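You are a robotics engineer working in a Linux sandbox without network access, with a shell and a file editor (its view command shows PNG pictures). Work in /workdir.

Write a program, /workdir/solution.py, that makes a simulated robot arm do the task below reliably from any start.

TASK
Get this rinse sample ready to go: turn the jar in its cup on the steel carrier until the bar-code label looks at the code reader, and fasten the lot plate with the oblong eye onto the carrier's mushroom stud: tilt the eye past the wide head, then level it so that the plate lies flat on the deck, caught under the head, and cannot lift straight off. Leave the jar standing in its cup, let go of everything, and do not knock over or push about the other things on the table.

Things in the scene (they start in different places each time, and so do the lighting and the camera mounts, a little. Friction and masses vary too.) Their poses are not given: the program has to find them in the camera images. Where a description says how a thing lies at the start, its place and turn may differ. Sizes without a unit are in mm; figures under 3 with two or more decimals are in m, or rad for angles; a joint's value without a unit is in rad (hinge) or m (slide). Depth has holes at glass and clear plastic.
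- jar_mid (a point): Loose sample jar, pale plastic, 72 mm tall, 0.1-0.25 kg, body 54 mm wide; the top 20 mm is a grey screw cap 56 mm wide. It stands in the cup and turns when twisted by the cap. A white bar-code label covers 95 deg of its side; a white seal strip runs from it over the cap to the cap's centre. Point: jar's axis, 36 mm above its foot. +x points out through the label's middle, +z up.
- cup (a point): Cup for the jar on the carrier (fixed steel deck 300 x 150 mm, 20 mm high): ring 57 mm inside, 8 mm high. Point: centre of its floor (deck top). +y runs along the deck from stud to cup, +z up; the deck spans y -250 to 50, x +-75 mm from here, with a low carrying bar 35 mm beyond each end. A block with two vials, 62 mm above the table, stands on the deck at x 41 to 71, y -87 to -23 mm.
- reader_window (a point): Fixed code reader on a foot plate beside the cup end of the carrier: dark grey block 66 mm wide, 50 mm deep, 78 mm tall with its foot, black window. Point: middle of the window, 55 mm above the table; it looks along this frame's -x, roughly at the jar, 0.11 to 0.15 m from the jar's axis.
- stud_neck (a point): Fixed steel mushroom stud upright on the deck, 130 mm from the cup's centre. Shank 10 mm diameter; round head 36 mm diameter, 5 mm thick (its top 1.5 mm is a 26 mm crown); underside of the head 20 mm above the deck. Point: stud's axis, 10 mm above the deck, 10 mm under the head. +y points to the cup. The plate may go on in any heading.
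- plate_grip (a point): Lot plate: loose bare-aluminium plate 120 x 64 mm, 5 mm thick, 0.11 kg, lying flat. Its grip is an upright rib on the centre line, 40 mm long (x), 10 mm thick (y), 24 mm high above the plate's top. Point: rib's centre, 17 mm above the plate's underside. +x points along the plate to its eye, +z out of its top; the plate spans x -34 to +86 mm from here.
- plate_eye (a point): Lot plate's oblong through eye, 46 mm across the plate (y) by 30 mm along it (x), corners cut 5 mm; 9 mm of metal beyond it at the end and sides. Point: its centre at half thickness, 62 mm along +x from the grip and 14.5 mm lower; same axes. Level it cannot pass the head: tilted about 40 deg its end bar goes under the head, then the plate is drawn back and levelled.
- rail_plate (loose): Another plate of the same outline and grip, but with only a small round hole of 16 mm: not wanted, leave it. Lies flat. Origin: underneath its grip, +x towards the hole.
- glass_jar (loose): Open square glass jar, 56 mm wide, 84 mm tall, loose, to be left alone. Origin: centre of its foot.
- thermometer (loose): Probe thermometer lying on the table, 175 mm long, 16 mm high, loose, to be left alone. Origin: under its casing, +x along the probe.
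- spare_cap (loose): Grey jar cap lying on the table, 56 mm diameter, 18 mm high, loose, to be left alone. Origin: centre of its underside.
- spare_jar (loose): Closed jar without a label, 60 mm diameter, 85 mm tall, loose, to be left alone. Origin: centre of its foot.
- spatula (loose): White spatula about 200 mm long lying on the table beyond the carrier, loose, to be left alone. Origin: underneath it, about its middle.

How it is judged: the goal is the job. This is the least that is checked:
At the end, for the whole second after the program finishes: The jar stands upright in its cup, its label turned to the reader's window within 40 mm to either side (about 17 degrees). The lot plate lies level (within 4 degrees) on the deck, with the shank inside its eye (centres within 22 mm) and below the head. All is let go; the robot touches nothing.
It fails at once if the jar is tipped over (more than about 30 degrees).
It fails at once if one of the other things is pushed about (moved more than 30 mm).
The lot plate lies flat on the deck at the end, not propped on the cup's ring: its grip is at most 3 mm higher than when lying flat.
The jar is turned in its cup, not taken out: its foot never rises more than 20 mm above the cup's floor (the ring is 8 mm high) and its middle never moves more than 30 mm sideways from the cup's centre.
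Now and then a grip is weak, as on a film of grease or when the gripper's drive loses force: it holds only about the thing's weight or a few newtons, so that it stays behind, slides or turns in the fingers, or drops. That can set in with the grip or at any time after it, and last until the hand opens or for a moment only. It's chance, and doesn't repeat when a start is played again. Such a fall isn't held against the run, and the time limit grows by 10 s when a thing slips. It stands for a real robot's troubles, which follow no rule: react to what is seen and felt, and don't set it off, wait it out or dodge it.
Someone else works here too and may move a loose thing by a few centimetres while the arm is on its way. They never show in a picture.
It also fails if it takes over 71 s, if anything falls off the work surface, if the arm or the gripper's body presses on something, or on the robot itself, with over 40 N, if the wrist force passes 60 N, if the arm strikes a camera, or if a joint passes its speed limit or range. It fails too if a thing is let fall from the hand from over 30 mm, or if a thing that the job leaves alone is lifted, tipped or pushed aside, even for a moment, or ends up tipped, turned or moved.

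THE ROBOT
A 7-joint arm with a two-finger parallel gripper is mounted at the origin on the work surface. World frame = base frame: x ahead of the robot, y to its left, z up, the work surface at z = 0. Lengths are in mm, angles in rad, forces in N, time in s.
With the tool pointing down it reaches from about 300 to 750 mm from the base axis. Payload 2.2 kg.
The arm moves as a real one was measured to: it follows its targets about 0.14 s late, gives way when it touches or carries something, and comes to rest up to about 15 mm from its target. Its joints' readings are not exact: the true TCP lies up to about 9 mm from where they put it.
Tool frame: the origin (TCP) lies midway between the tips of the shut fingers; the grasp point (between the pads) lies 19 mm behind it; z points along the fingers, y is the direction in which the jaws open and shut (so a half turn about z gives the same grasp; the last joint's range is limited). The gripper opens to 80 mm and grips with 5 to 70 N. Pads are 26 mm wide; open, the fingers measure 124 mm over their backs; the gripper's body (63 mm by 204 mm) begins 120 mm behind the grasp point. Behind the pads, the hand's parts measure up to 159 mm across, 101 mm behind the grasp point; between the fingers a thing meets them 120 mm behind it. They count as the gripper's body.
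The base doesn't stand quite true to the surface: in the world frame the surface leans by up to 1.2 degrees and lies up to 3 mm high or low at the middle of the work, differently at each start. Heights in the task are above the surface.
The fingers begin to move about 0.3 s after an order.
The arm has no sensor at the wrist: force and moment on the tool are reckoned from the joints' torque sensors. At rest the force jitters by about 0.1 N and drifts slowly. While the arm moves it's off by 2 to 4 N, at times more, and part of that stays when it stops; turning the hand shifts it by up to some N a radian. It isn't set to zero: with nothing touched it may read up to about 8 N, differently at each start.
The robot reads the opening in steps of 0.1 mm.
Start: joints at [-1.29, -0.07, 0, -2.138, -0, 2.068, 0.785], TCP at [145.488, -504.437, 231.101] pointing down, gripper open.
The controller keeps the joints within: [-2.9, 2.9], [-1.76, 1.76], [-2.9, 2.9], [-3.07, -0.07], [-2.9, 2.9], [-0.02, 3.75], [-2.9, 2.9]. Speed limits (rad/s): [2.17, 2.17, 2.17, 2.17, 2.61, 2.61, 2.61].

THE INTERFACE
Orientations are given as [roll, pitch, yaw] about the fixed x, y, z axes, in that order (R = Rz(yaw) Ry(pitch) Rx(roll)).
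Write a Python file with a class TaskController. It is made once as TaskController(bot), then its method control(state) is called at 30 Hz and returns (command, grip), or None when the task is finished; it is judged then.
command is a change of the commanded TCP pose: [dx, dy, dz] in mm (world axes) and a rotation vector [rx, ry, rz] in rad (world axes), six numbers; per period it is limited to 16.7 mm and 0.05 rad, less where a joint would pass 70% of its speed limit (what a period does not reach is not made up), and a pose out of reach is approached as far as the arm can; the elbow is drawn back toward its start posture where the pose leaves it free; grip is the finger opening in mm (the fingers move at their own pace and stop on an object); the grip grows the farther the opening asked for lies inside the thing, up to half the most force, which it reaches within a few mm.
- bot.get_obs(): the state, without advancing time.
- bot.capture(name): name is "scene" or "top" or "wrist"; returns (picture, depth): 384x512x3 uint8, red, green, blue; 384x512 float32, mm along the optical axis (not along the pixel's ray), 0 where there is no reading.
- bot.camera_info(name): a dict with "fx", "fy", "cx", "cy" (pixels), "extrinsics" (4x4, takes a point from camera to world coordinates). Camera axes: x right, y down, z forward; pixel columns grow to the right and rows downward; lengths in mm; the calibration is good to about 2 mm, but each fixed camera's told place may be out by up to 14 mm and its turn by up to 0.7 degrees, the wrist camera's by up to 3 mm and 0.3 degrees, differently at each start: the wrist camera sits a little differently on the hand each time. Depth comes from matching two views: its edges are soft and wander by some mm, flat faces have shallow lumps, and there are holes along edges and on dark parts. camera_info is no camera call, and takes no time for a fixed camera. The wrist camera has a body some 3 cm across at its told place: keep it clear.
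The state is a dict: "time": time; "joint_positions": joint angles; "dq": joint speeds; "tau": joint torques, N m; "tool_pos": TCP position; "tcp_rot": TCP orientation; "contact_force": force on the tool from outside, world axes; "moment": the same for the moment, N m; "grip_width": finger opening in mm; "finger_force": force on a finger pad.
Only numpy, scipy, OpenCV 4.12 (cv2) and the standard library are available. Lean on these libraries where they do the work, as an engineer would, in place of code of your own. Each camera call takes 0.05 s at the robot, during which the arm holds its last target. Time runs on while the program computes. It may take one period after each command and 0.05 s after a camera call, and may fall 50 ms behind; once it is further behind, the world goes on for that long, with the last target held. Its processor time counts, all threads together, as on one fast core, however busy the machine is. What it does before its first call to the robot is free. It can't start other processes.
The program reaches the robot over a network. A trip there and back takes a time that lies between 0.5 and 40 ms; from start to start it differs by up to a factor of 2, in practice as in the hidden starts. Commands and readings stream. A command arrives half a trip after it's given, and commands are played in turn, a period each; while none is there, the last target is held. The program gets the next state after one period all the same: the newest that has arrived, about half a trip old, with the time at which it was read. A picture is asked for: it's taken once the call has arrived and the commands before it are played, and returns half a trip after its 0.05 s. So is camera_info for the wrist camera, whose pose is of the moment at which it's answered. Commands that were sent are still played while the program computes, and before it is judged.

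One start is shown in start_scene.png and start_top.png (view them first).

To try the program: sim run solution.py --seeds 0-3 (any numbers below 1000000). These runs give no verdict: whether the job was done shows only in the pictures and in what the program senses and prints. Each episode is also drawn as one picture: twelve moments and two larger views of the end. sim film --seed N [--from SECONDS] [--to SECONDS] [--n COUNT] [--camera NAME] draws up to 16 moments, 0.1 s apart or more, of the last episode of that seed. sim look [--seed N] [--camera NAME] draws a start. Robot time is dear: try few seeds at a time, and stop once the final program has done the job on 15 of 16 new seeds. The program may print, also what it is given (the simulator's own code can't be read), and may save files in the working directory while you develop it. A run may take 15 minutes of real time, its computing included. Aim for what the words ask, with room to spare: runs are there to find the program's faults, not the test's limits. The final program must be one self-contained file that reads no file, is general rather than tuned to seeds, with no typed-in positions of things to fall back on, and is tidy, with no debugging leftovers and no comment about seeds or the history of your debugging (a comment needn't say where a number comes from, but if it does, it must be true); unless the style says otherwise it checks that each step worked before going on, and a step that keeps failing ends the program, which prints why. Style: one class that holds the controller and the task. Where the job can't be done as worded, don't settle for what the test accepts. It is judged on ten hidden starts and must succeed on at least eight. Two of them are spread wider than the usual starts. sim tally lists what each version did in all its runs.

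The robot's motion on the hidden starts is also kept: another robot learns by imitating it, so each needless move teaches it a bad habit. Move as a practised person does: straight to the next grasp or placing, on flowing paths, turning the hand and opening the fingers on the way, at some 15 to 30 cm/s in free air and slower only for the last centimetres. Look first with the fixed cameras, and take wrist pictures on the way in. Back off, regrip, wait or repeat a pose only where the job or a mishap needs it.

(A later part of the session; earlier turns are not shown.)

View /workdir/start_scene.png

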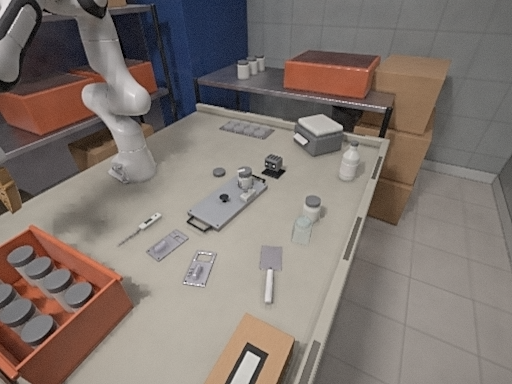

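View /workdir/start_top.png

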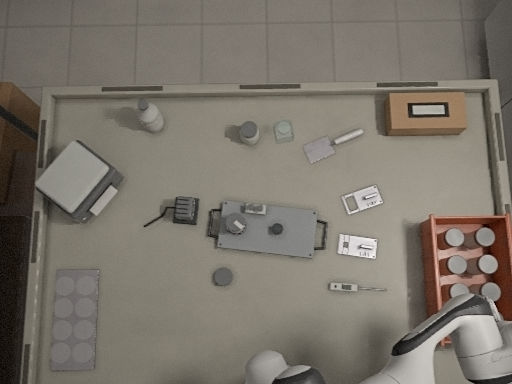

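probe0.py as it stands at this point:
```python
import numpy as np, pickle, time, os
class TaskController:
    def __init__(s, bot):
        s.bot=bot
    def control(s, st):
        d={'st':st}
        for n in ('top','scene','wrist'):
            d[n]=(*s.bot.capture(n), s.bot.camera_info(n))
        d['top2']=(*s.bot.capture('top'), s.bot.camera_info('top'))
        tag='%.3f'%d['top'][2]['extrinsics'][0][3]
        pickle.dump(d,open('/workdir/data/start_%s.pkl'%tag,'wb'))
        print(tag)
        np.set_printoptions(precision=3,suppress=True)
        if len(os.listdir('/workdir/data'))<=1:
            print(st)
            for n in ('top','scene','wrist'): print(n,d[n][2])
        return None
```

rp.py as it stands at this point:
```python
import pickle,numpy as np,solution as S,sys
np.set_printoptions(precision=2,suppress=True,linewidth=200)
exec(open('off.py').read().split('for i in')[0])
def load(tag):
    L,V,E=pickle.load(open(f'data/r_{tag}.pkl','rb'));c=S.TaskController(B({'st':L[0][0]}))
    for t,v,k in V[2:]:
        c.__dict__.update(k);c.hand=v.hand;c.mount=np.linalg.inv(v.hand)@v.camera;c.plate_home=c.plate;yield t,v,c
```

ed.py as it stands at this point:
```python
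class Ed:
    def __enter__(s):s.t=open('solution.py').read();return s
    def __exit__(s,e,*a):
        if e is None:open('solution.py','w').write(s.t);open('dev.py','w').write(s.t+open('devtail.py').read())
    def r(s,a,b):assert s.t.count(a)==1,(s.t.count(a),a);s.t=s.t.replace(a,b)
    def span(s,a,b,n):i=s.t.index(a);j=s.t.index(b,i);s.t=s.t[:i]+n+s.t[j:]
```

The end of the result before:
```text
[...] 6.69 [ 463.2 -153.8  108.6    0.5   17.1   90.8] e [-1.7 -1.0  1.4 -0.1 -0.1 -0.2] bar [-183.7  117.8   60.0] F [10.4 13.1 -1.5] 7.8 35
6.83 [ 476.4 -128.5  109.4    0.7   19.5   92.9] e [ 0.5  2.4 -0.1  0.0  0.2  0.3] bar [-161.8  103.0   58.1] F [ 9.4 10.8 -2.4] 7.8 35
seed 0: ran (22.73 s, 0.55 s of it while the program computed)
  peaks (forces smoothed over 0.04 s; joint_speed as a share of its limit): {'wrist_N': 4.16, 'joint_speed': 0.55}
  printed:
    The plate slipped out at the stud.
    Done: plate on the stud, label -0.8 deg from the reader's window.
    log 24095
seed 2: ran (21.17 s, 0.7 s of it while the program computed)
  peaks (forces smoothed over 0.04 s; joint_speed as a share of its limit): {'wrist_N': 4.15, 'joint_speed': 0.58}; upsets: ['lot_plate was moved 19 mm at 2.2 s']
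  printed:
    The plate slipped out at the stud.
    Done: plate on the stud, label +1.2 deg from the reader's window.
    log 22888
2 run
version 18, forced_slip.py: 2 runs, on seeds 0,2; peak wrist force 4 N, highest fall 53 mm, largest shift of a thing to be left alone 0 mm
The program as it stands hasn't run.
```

```bash
cd /workdir; sim tally | grep 'version 17'; awk 'length>105' solution.py; grep -n -i 'seed\|pickle\|open(' solution.py; sim run solution.py --seeds 300-307 | tee f1.txt | grep -v 'drawn\|printed'; sim tally | tail -1
```

```text
version 17, dev.py: 1 runs, on seeds 8; peak wrist force 5 N, highest fall 0 mm, largest shift of a thing to be left alone 0 mm
seed 300: ran (17.32 s, 0.48 s of it while the program computed)
  peaks (forces smoothed over 0.04 s; joint_speed as a share of its limit): {'wrist_N': 5.94, 'joint_speed': 0.49}; upsets: ['lot_plate was moved 15 mm at 1.7 s']
    Done: plate on the stud, label -0.2 deg from the reader's window.
seed 301: ran (1.48 s, 0.13 s of it while the program computed)
  peaks (forces smoothed over 0.04 s; joint_speed as a share of its limit): {'wrist_N': 0.07, 'joint_speed': 0.0}
    Stopped: the top camera does not find the jar and its seal strip
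seed 302: ran (17.07 s, 0.24 s of it while the program computed)
  peaks (forces smoothed over 0.04 s; joint_speed as a share of its limit): {'wrist_N': 2.87, 'joint_speed': 0.48}; upsets: ['lot_plate was moved 35 mm at 1.8 s']
    Done: plate on the stud, label -0.9 deg from the reader's window.
seed 303: ran (22.13 s, 0.76 s of it while the program computed)
  peaks (forces smoothed over 0.04 s; joint_speed as a share of its limit): {'wrist_N': 8.49, 'joint_speed': 0.49}
    The plate slipped in the fingers.
    Done: plate on the stud, label +1.0 deg from the reader's window.
seed 304: ran (16.69 s, 0.42 s of it while the program computed)
  peaks (forces smoothed over 0.04 s; joint_speed as a share of its limit): {'wrist_N': 2.54, 'joint_speed': 0.43}
    Done: plate on the stud, label -0.6 deg from the reader's window.
seed 305: ran (18.44 s, 0.33 s of it while the program computed)
  peaks (forces smoothed over 0.04 s; joint_speed as a share of its limit): {'wrist_N': 3.24, 'joint_speed': 0.49}; upsets: ['lot_plate was moved 32 mm at 1.7 s']
    Done: plate on the stud, label +0.2 deg from the reader's window.
seed 306: ran (15.98 s, 0.18 s of it while the program computed)
  peaks (forces smoothed over 0.04 s; joint_speed as a share of its limit): {'wrist_N': 2.67, 'joint_speed': 0.44}; upsets: ['lot_plate was moved 31 mm at 1.6 s']
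    Done: plate on the stud, label +0.3 deg from the reader's window.
seed 307: ran (17.02 s, 0.13 s of it while the program computed)
  peaks (forces smoothed over 0.04 s; joint_speed as a share of its limit): {'wrist_N': 2.33, 'joint_speed': 0.48}
    Done: plate on the stud, label +0.7 deg from the reader's window.
8 run
version 19, solution.py as it stands: 8 runs, on seeds 300-307; peak wrist force 8 N, highest fall 0 mm, largest shift of a thing to be left alone 0 mm
```

```bash
cd /workdir; sim run probe0.py --seeds 301 | tee out.txt; python3 - <<'E'
from rp import *
import glob,os,cv2
f=max(glob.glob('data/start_*'),key=os.path.getmtime);d=pickle.load(open(f,'rb'));ims=[]
for k in('top','top2'):
    d['top']=d[k];c=S.TaskController(B(d));o=c._outline
    def oo(v,fr,n,tol,step=1):
        r=o(v,fr,n,tol,step);print(n,c._pose(fr),r is not None and c._local(fr,r[:3,3]))
        if n=='cap':
            e=(np.nan_to_num(c._depth_evidence(v,fr,60,1,tol))*120+128).astype('u1');g=c._raster(v,v.rgb[...,1].astype('f4'),fr,60,1).astype('u1');ims.append(np.vstack([e,g]))
        return r
    c._outline=oo
    try:c._survey()
    except RuntimeError as e:print(e)
cv2.imwrite('pics/a.png',cv2.resize(np.hstack(ims),None,fx=3,fy=3))
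E
```

View /workdir/pics/a.png

```text
seed 301: ran (1.51 s)
  peaks (forces smoothed over 0.04 s; joint_speed as a share of its limit): {'wrist_N': 0.07, 'joint_speed': 0.0}
  printed:
    263.067
1 run
deck [614.3   84.1   18.04   0.02   0.     1.83] [-2.73 -0.39 -0.  ]
cap [591.11 178.64  89.93   0.02   0.     1.83] False
cap [642.25 -14.71  90.1   -0.02  -0.    -1.31] False
the top camera does not find the jar and its seal strip
deck [614.32  78.08  17.62   0.02  -0.     1.83] [ 1.78 -2.36 -0.  ]
cap [591.23 177.24  89.6    0.02  -0.     1.84] [-0.94  5.21 -0.  ]
reader [519.91 315.42  76.32   0.02  -0.     1.84] [ 1.4  0.3 -0. ]
```

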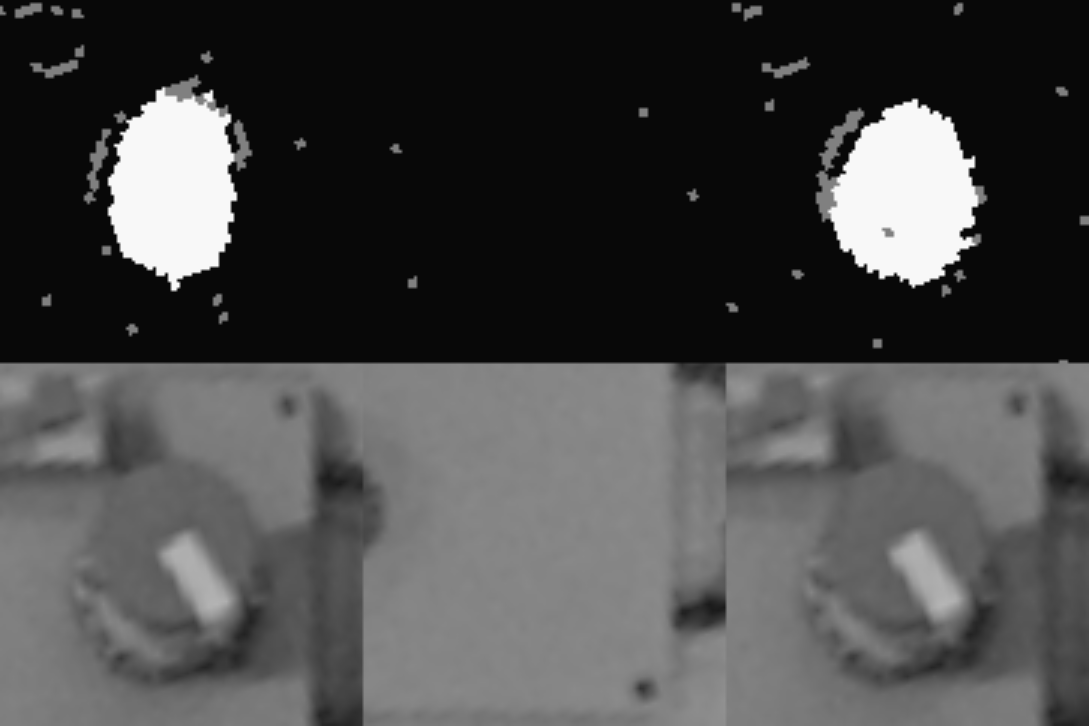

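```bash
cd /workdir; python3 - <<'E'
from ed import Ed
with Ed() as e:
    e.r('''            end = deck @ self._frame(yaw=heading) @ self._frame((100, 0, JAR_HEIGHT))
            self.cap = self._outline(view, end, "cap", 25, step=2)
            if self.cap is not None and self._see_label(view):
''','''            self.cap = deck @ self._frame(yaw=heading) @ self._frame((100, 0, JAR_HEIGHT))
            if np.mean(abs(self._relief(view, self.cap, 14, 2)) < 25) > 0.5 and self._see_label(view):
''')
    e.r('self.stud = end @','self.stud = self.cap @')
    e.r('"deck", 9, step=2','"deck", 9, step=3')
    e.r('"reader", 25, step=2','"reader", 30, step=3')
    e.r('''        self._survey()
        self._calibrate''','''        for tries_left in reversed(range(TRIES)):
            try:
                self._survey()
                break
            except RuntimeError:
                if not tries_left:
                    raise
        self._calibrate''')
from rp import *
import glob
o=[];bad=0
for f in glob.glob('data/start_*')+glob.glob('data/s?.pkl'):
    d=pickle.load(open(f,'rb'));b=[]
    for k in('top','top2'):
        d['top']=d[k];c=S.TaskController(B(d))
        try:c._survey();b.append(np.degrees(c.reader_bearing))
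        except RuntimeError as x:print(f,x)
    o.append(b[0]-b[-1])
print(len(o),np.abs(o).max(),np.std(o))
o=[]
for f in glob.glob('data/r_*'):
  tag=f[7:-4];L,V,E=pickle.load(open(f,'rb'));c=S.TaskController(B({'st':L[0][0]}));c._look=lambda n:V[0][1];c._survey();rb=c.reader_bearing;T=[e[0] for e in E if e[1]=='_see_cap'];x=[]
  for t,v,c in load(tag):
    if t>=T[0] and c._see_cap(v):
        p=c.cap@c._frame((150,0,-14));r=c._match(c._depth_evidence(v,p,140,2,8),p,2,'reader',np.arange(-45,46,5));r=c._outline(v,r,'reader',8)
        if r is not None:l=(r@(-25,0,0,1))-c.cap[:,3];x.append(np.degrees(np.arctan2(l[1],l[0])-rb))
  if x:o.append(np.median(x))
print(np.array(o))
E
sim run solution.py --seeds 301,400-407 | tee f1.txt | grep -v 'drawn\|printed'; sim tally | tail -1
```

```text
33 2.0460098190066276 1.1015710484466232
[-0.1  -1.07  2.16 -0.73  2.38 -1.74 -2.41 -1.92 -1.04 -3.39  0.21 -0.08  0.6  -0.34 -1.17 -1.21  0.35]
seed 301: ran (15.95 s, 0.12 s of it while the program computed)
  peaks (forces smoothed over 0.04 s; joint_speed as a share of its limit): {'wrist_N': 2.63, 'joint_speed': 0.44}; upsets: ['lot_plate was moved 23 mm at 2.0 s']
    Done: plate on the stud, label +0.7 deg from the reader's window.
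seed 400: ran (21.13 s, 0.4 s of it while the program computed)
  peaks (forces smoothed over 0.04 s; joint_speed as a share of its limit): {'wrist_N': 9.31, 'joint_speed': 0.48}
    The plate slipped in the fingers.
    Done: plate on the stud, label -0.8 deg from the reader's window.
seed 401: ran (17.22 s, 0.3 s of it while the program computed)
  peaks (forces smoothed over 0.04 s; joint_speed as a share of its limit): {'wrist_N': 2.24, 'joint_speed': 0.47}; upsets: ['lot_plate was moved 19 mm at 2.5 s']
    Done: plate on the stud, label -0.7 deg from the reader's window.
seed 402: ran (18.53 s, 0.37 s of it while the program computed)
  peaks (forces smoothed over 0.04 s; joint_speed as a share of its limit): {'wrist_N': 5.83, 'joint_speed': 0.49}; upsets: ['lot_plate was moved 20 mm at 1.9 s']
    Done: plate on the stud, label -1.2 deg from the reader's window.
seed 403: ran (17.04 s, 0.17 s of it while the program computed)
  peaks (forces smoothed over 0.04 s; joint_speed as a share of its limit): {'wrist_N': 4.16, 'joint_speed': 0.5}; upsets: ['lot_plate was moved 28 mm at 1.8 s']
    Done: plate on the stud, label -0.8 deg from the reader's window.
seed 404: ran (18.68 s, 0.22 s of it while the program computed)
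  peaks (forces smoothed over 0.04 s; joint_speed as a share of its limit): {'wrist_N': 2.85, 'joint_speed': 0.48}; upsets: ['lot_plate was moved 27 mm at 2.4 s']
    Done: plate on the stud, label +0.6 deg from the reader's window.
seed 405: ran (19.25 s, 0.17 s of it while the program computed)
  peaks (forces smoothed over 0.04 s; joint_speed as a share of its limit): {'wrist_N': 3.79, 'joint_speed': 0.59}
    Done: plate on the stud, label -0.4 deg from the reader's window.
seed 406: ran (16.39 s, 0.12 s of it while the program computed)
  peaks (forces smoothed over 0.04 s; joint_speed as a share of its limit): {'wrist_N': 2.91, 'joint_speed': 0.5}
    Done: plate on the stud, label -1.8 deg from the reader's window.
seed 407: ran (17.14 s, 0.12 s of it while the program computed)
  peaks (forces smoothed over 0.04 s; joint_speed as a share of its limit): {'wrist_N': 4.42, 'joint_speed': 0.49}
    Done: plate on the stud, label -0.5 deg from the reader's window.
9 run
version 20, solution.py as it stands: 9 runs, on seeds 301,400-407; peak wrist force 9 N, highest fall 0 mm, largest shift of a thing to be left alone 0 mm
```

```bash
cd /workdir; sim run solution.py --seeds 408-415 | tee f2.txt | grep -v 'drawn\|printed'; python3 - <<'E'
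import cv2,numpy as np,re
F=re.findall(r'/workdir/pics/\S+_4\d\d.png',open('f1.txt').read()+open('f2.txt').read());ims=[]
for f in F:
    im=cv2.resize(cv2.imread(f)[675:,:600],(500,375));cv2.putText(im,f[-7:-4],(440,25),0,.8,(0,255,255),2);ims.append(im)
ims+=[ims[0]*0]*(16-len(ims))
cv2.imwrite('pics/a.png',np.vstack([np.hstack(ims[i:i+4]) for i in range(0,16,4)]))
E
sim tally | tail -1
```

View /workdir/pics/a.png

```text
seed 408: ran (17.02 s, 0.14 s of it while the program computed)
  peaks (forces smoothed over 0.04 s; joint_speed as a share of its limit): {'wrist_N': 2.41, 'joint_speed': 0.48}; upsets: ['lot_plate was moved 26 mm at 1.7 s']
    Done: plate on the stud, label -1.0 deg from the reader's window.
seed 409: ran (16.1 s, 0.14 s of it while the program computed)
  peaks (forces smoothed over 0.04 s; joint_speed as a share of its limit): {'wrist_N': 3.73, 'joint_speed': 0.46}
    Done: plate on the stud, label +1.1 deg from the reader's window.
seed 410: ran (18.24 s, 0.24 s of it while the program computed)
  peaks (forces smoothed over 0.04 s; joint_speed as a share of its limit): {'wrist_N': 3.68, 'joint_speed': 0.48}
    Done: plate on the stud, label -0.3 deg from the reader's window.
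seed 411: ran (16.76 s, 0.19 s of it while the program computed)
  peaks (forces smoothed over 0.04 s; joint_speed as a share of its limit): {'wrist_N': 2.43, 'joint_speed': 0.46}; upsets: ['lot_plate was moved 29 mm at 2.4 s']
    Done: plate on the stud, label +0.6 deg from the reader's window.
seed 412: ran (16.32 s, 0.17 s of it while the program computed)
  peaks (forces smoothed over 0.04 s; joint_speed as a share of its limit): {'wrist_N': 4.5, 'joint_speed': 0.47}
    Done: plate on the stud, label +0.7 deg from the reader's window.
seed 413: ran (17.75 s, 0.19 s of it while the program computed)
  peaks (forces smoothed over 0.04 s; joint_speed as a share of its limit): {'wrist_N': 3.63, 'joint_speed': 0.5}; upsets: ['lot_plate was moved 29 mm at 2.4 s']
    Done: plate on the stud, label +0.4 deg from the reader's window.
seed 414: ran (18.46 s, 0.17 s of it while the program computed)
  peaks (forces smoothed over 0.04 s; joint_speed as a share of its limit): {'wrist_N': 7.48, 'joint_speed': 0.49}
    Done: plate on the stud, label +0.8 deg from the reader's window.
seed 415: ran (16.97 s, 0.28 s of it while the program computed)
  peaks (forces smoothed over 0.04 s; joint_speed as a share of its limit): {'wrist_N': 2.41, 'joint_speed': 0.5}
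    Done: plate on the stud, label +0.3 deg from the reader's window.
8 run
version 20, solution.py as it stands: 17 runs, on seeds 301,400-415; peak wrist force 9 N, highest fall 0 mm, largest shift of a thing to be left alone 0 mm
```

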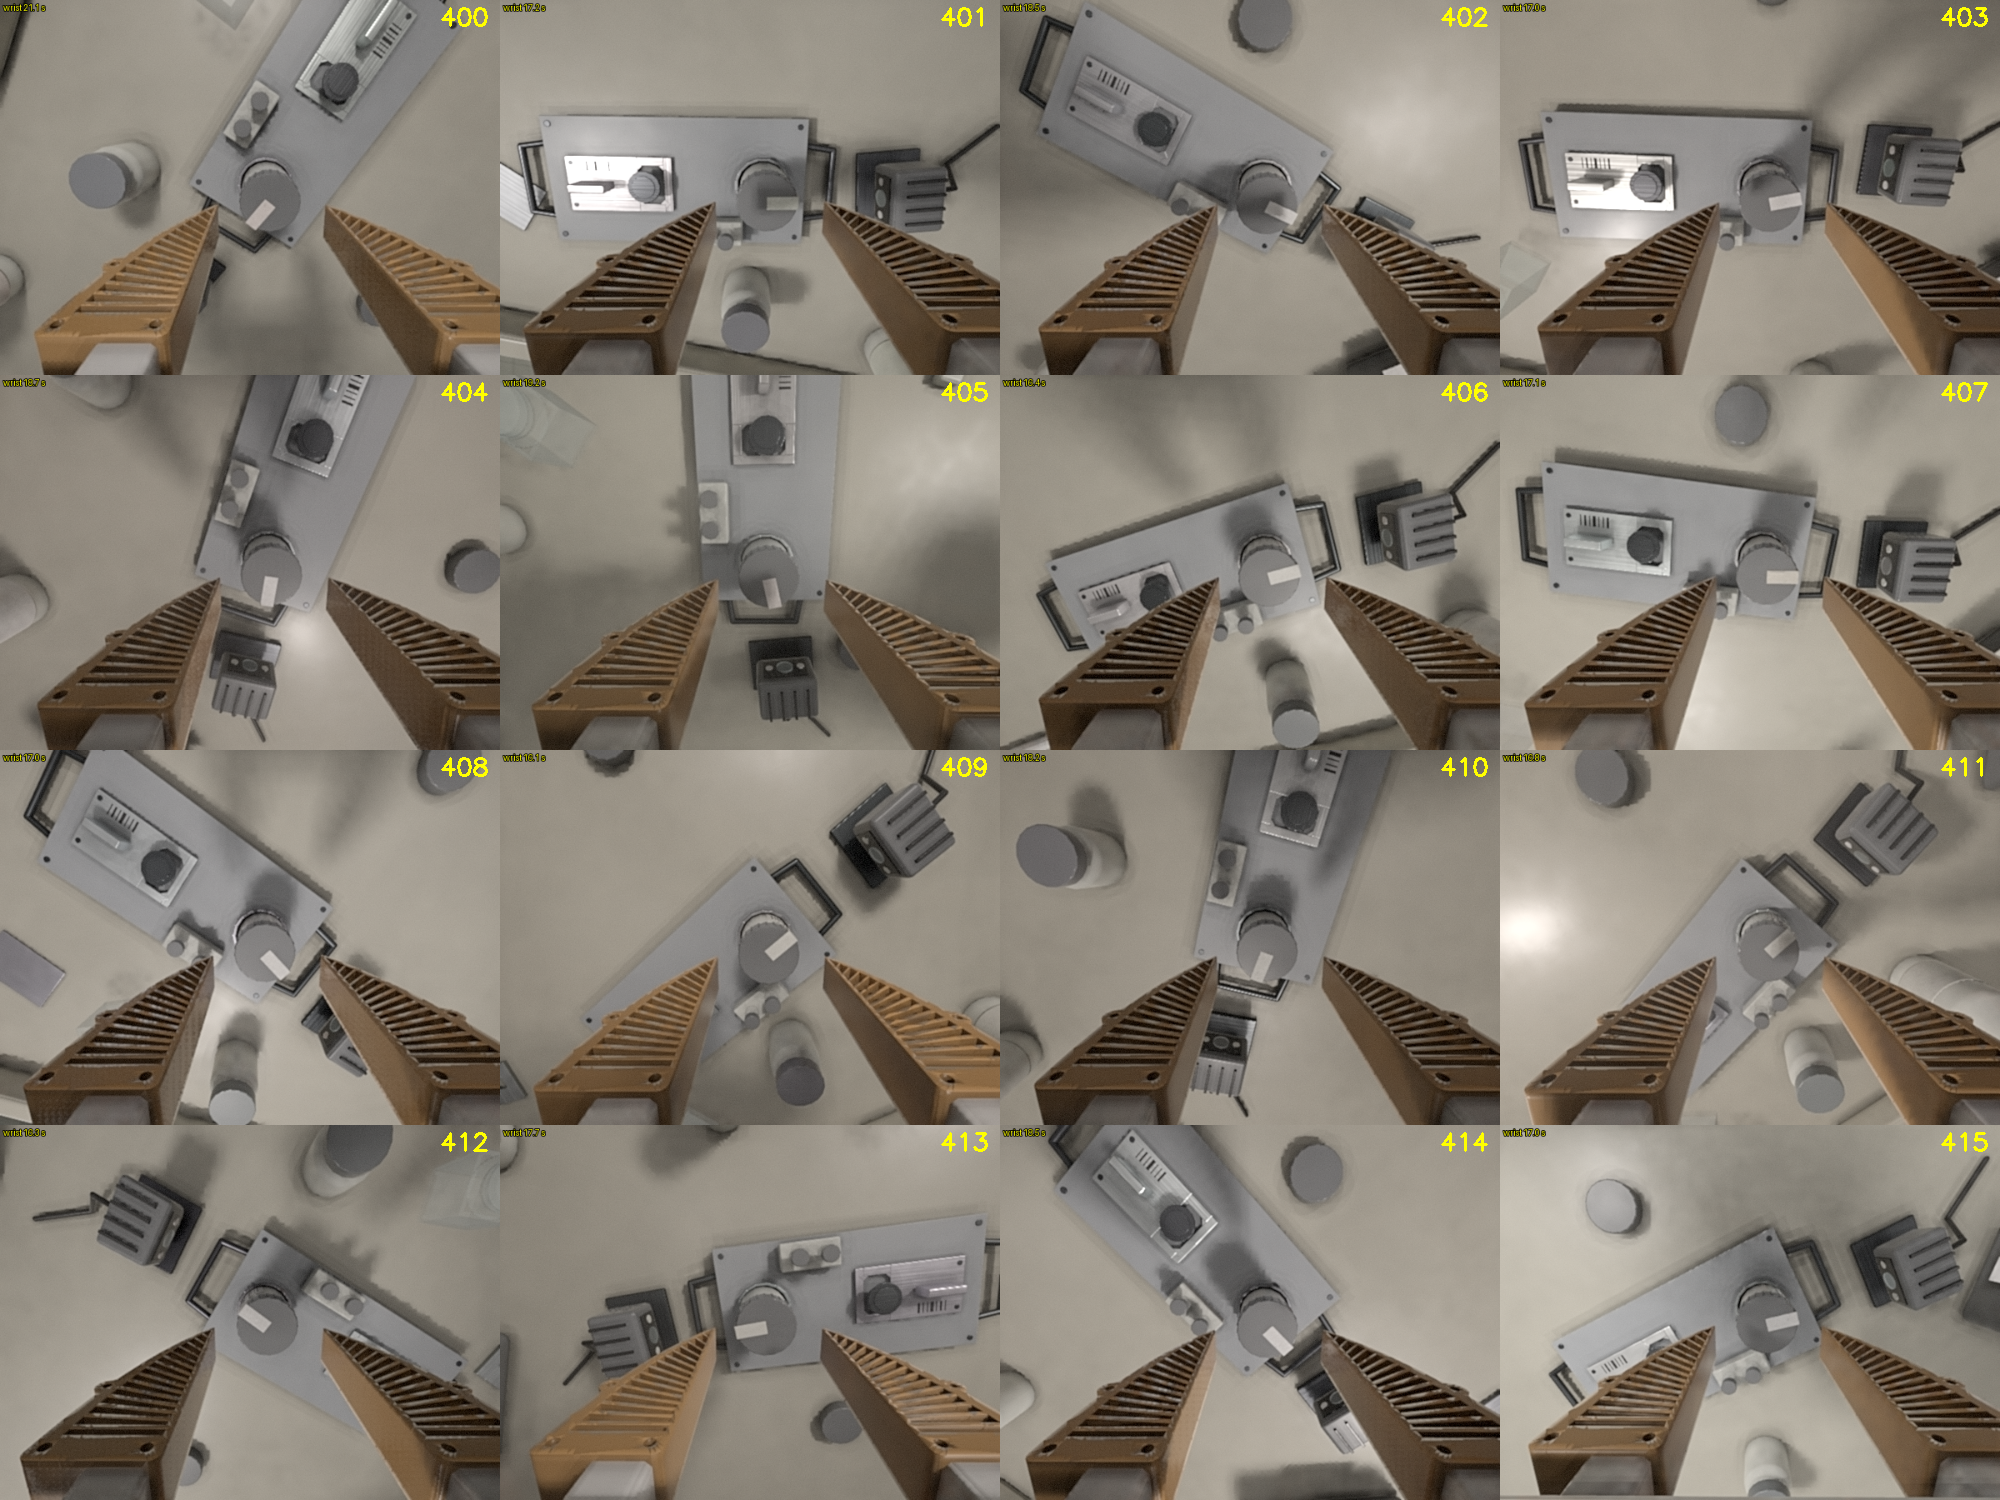

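```bash
cd /workdir; python3 - <<'E'
import cv2,numpy as np,glob
cv2.imwrite('pics/a.png',np.hstack([cv2.resize(cv2.imread(glob.glob(f'pics/film_*_{s}.png')[0])[675+150:675+330,600+230:600+410],None,fx=2.7,fy=2.7,interpolation=cv2.INTER_CUBIC) for s in(409,411,412,415)]))
E
mkdir -p devtools; for f in *.py *.txt; do [ $f = solution.py ] || mv $f devtools/; done; ls; grep -c '^class ' solution.py
```

View /workdir/pics/a.png

```text
data
devtools
pics
solution.py
start_scene.png
start_top.png
1
```

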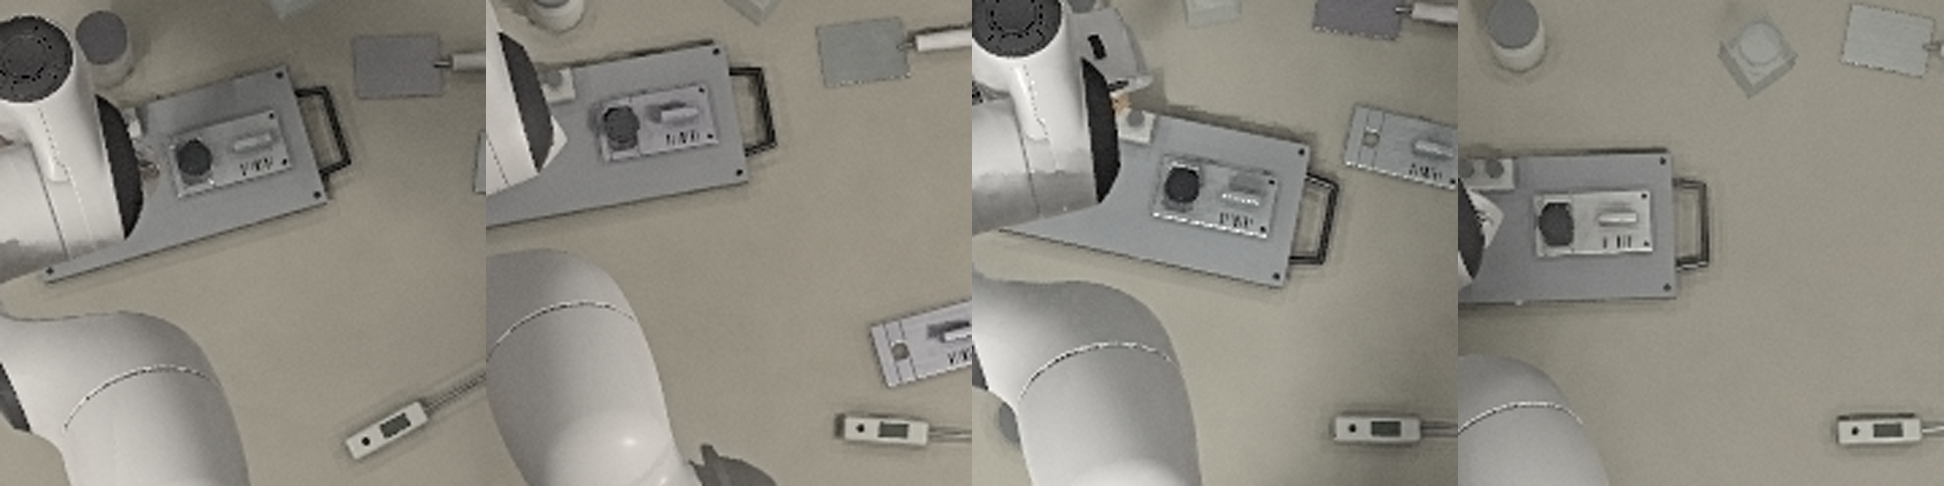

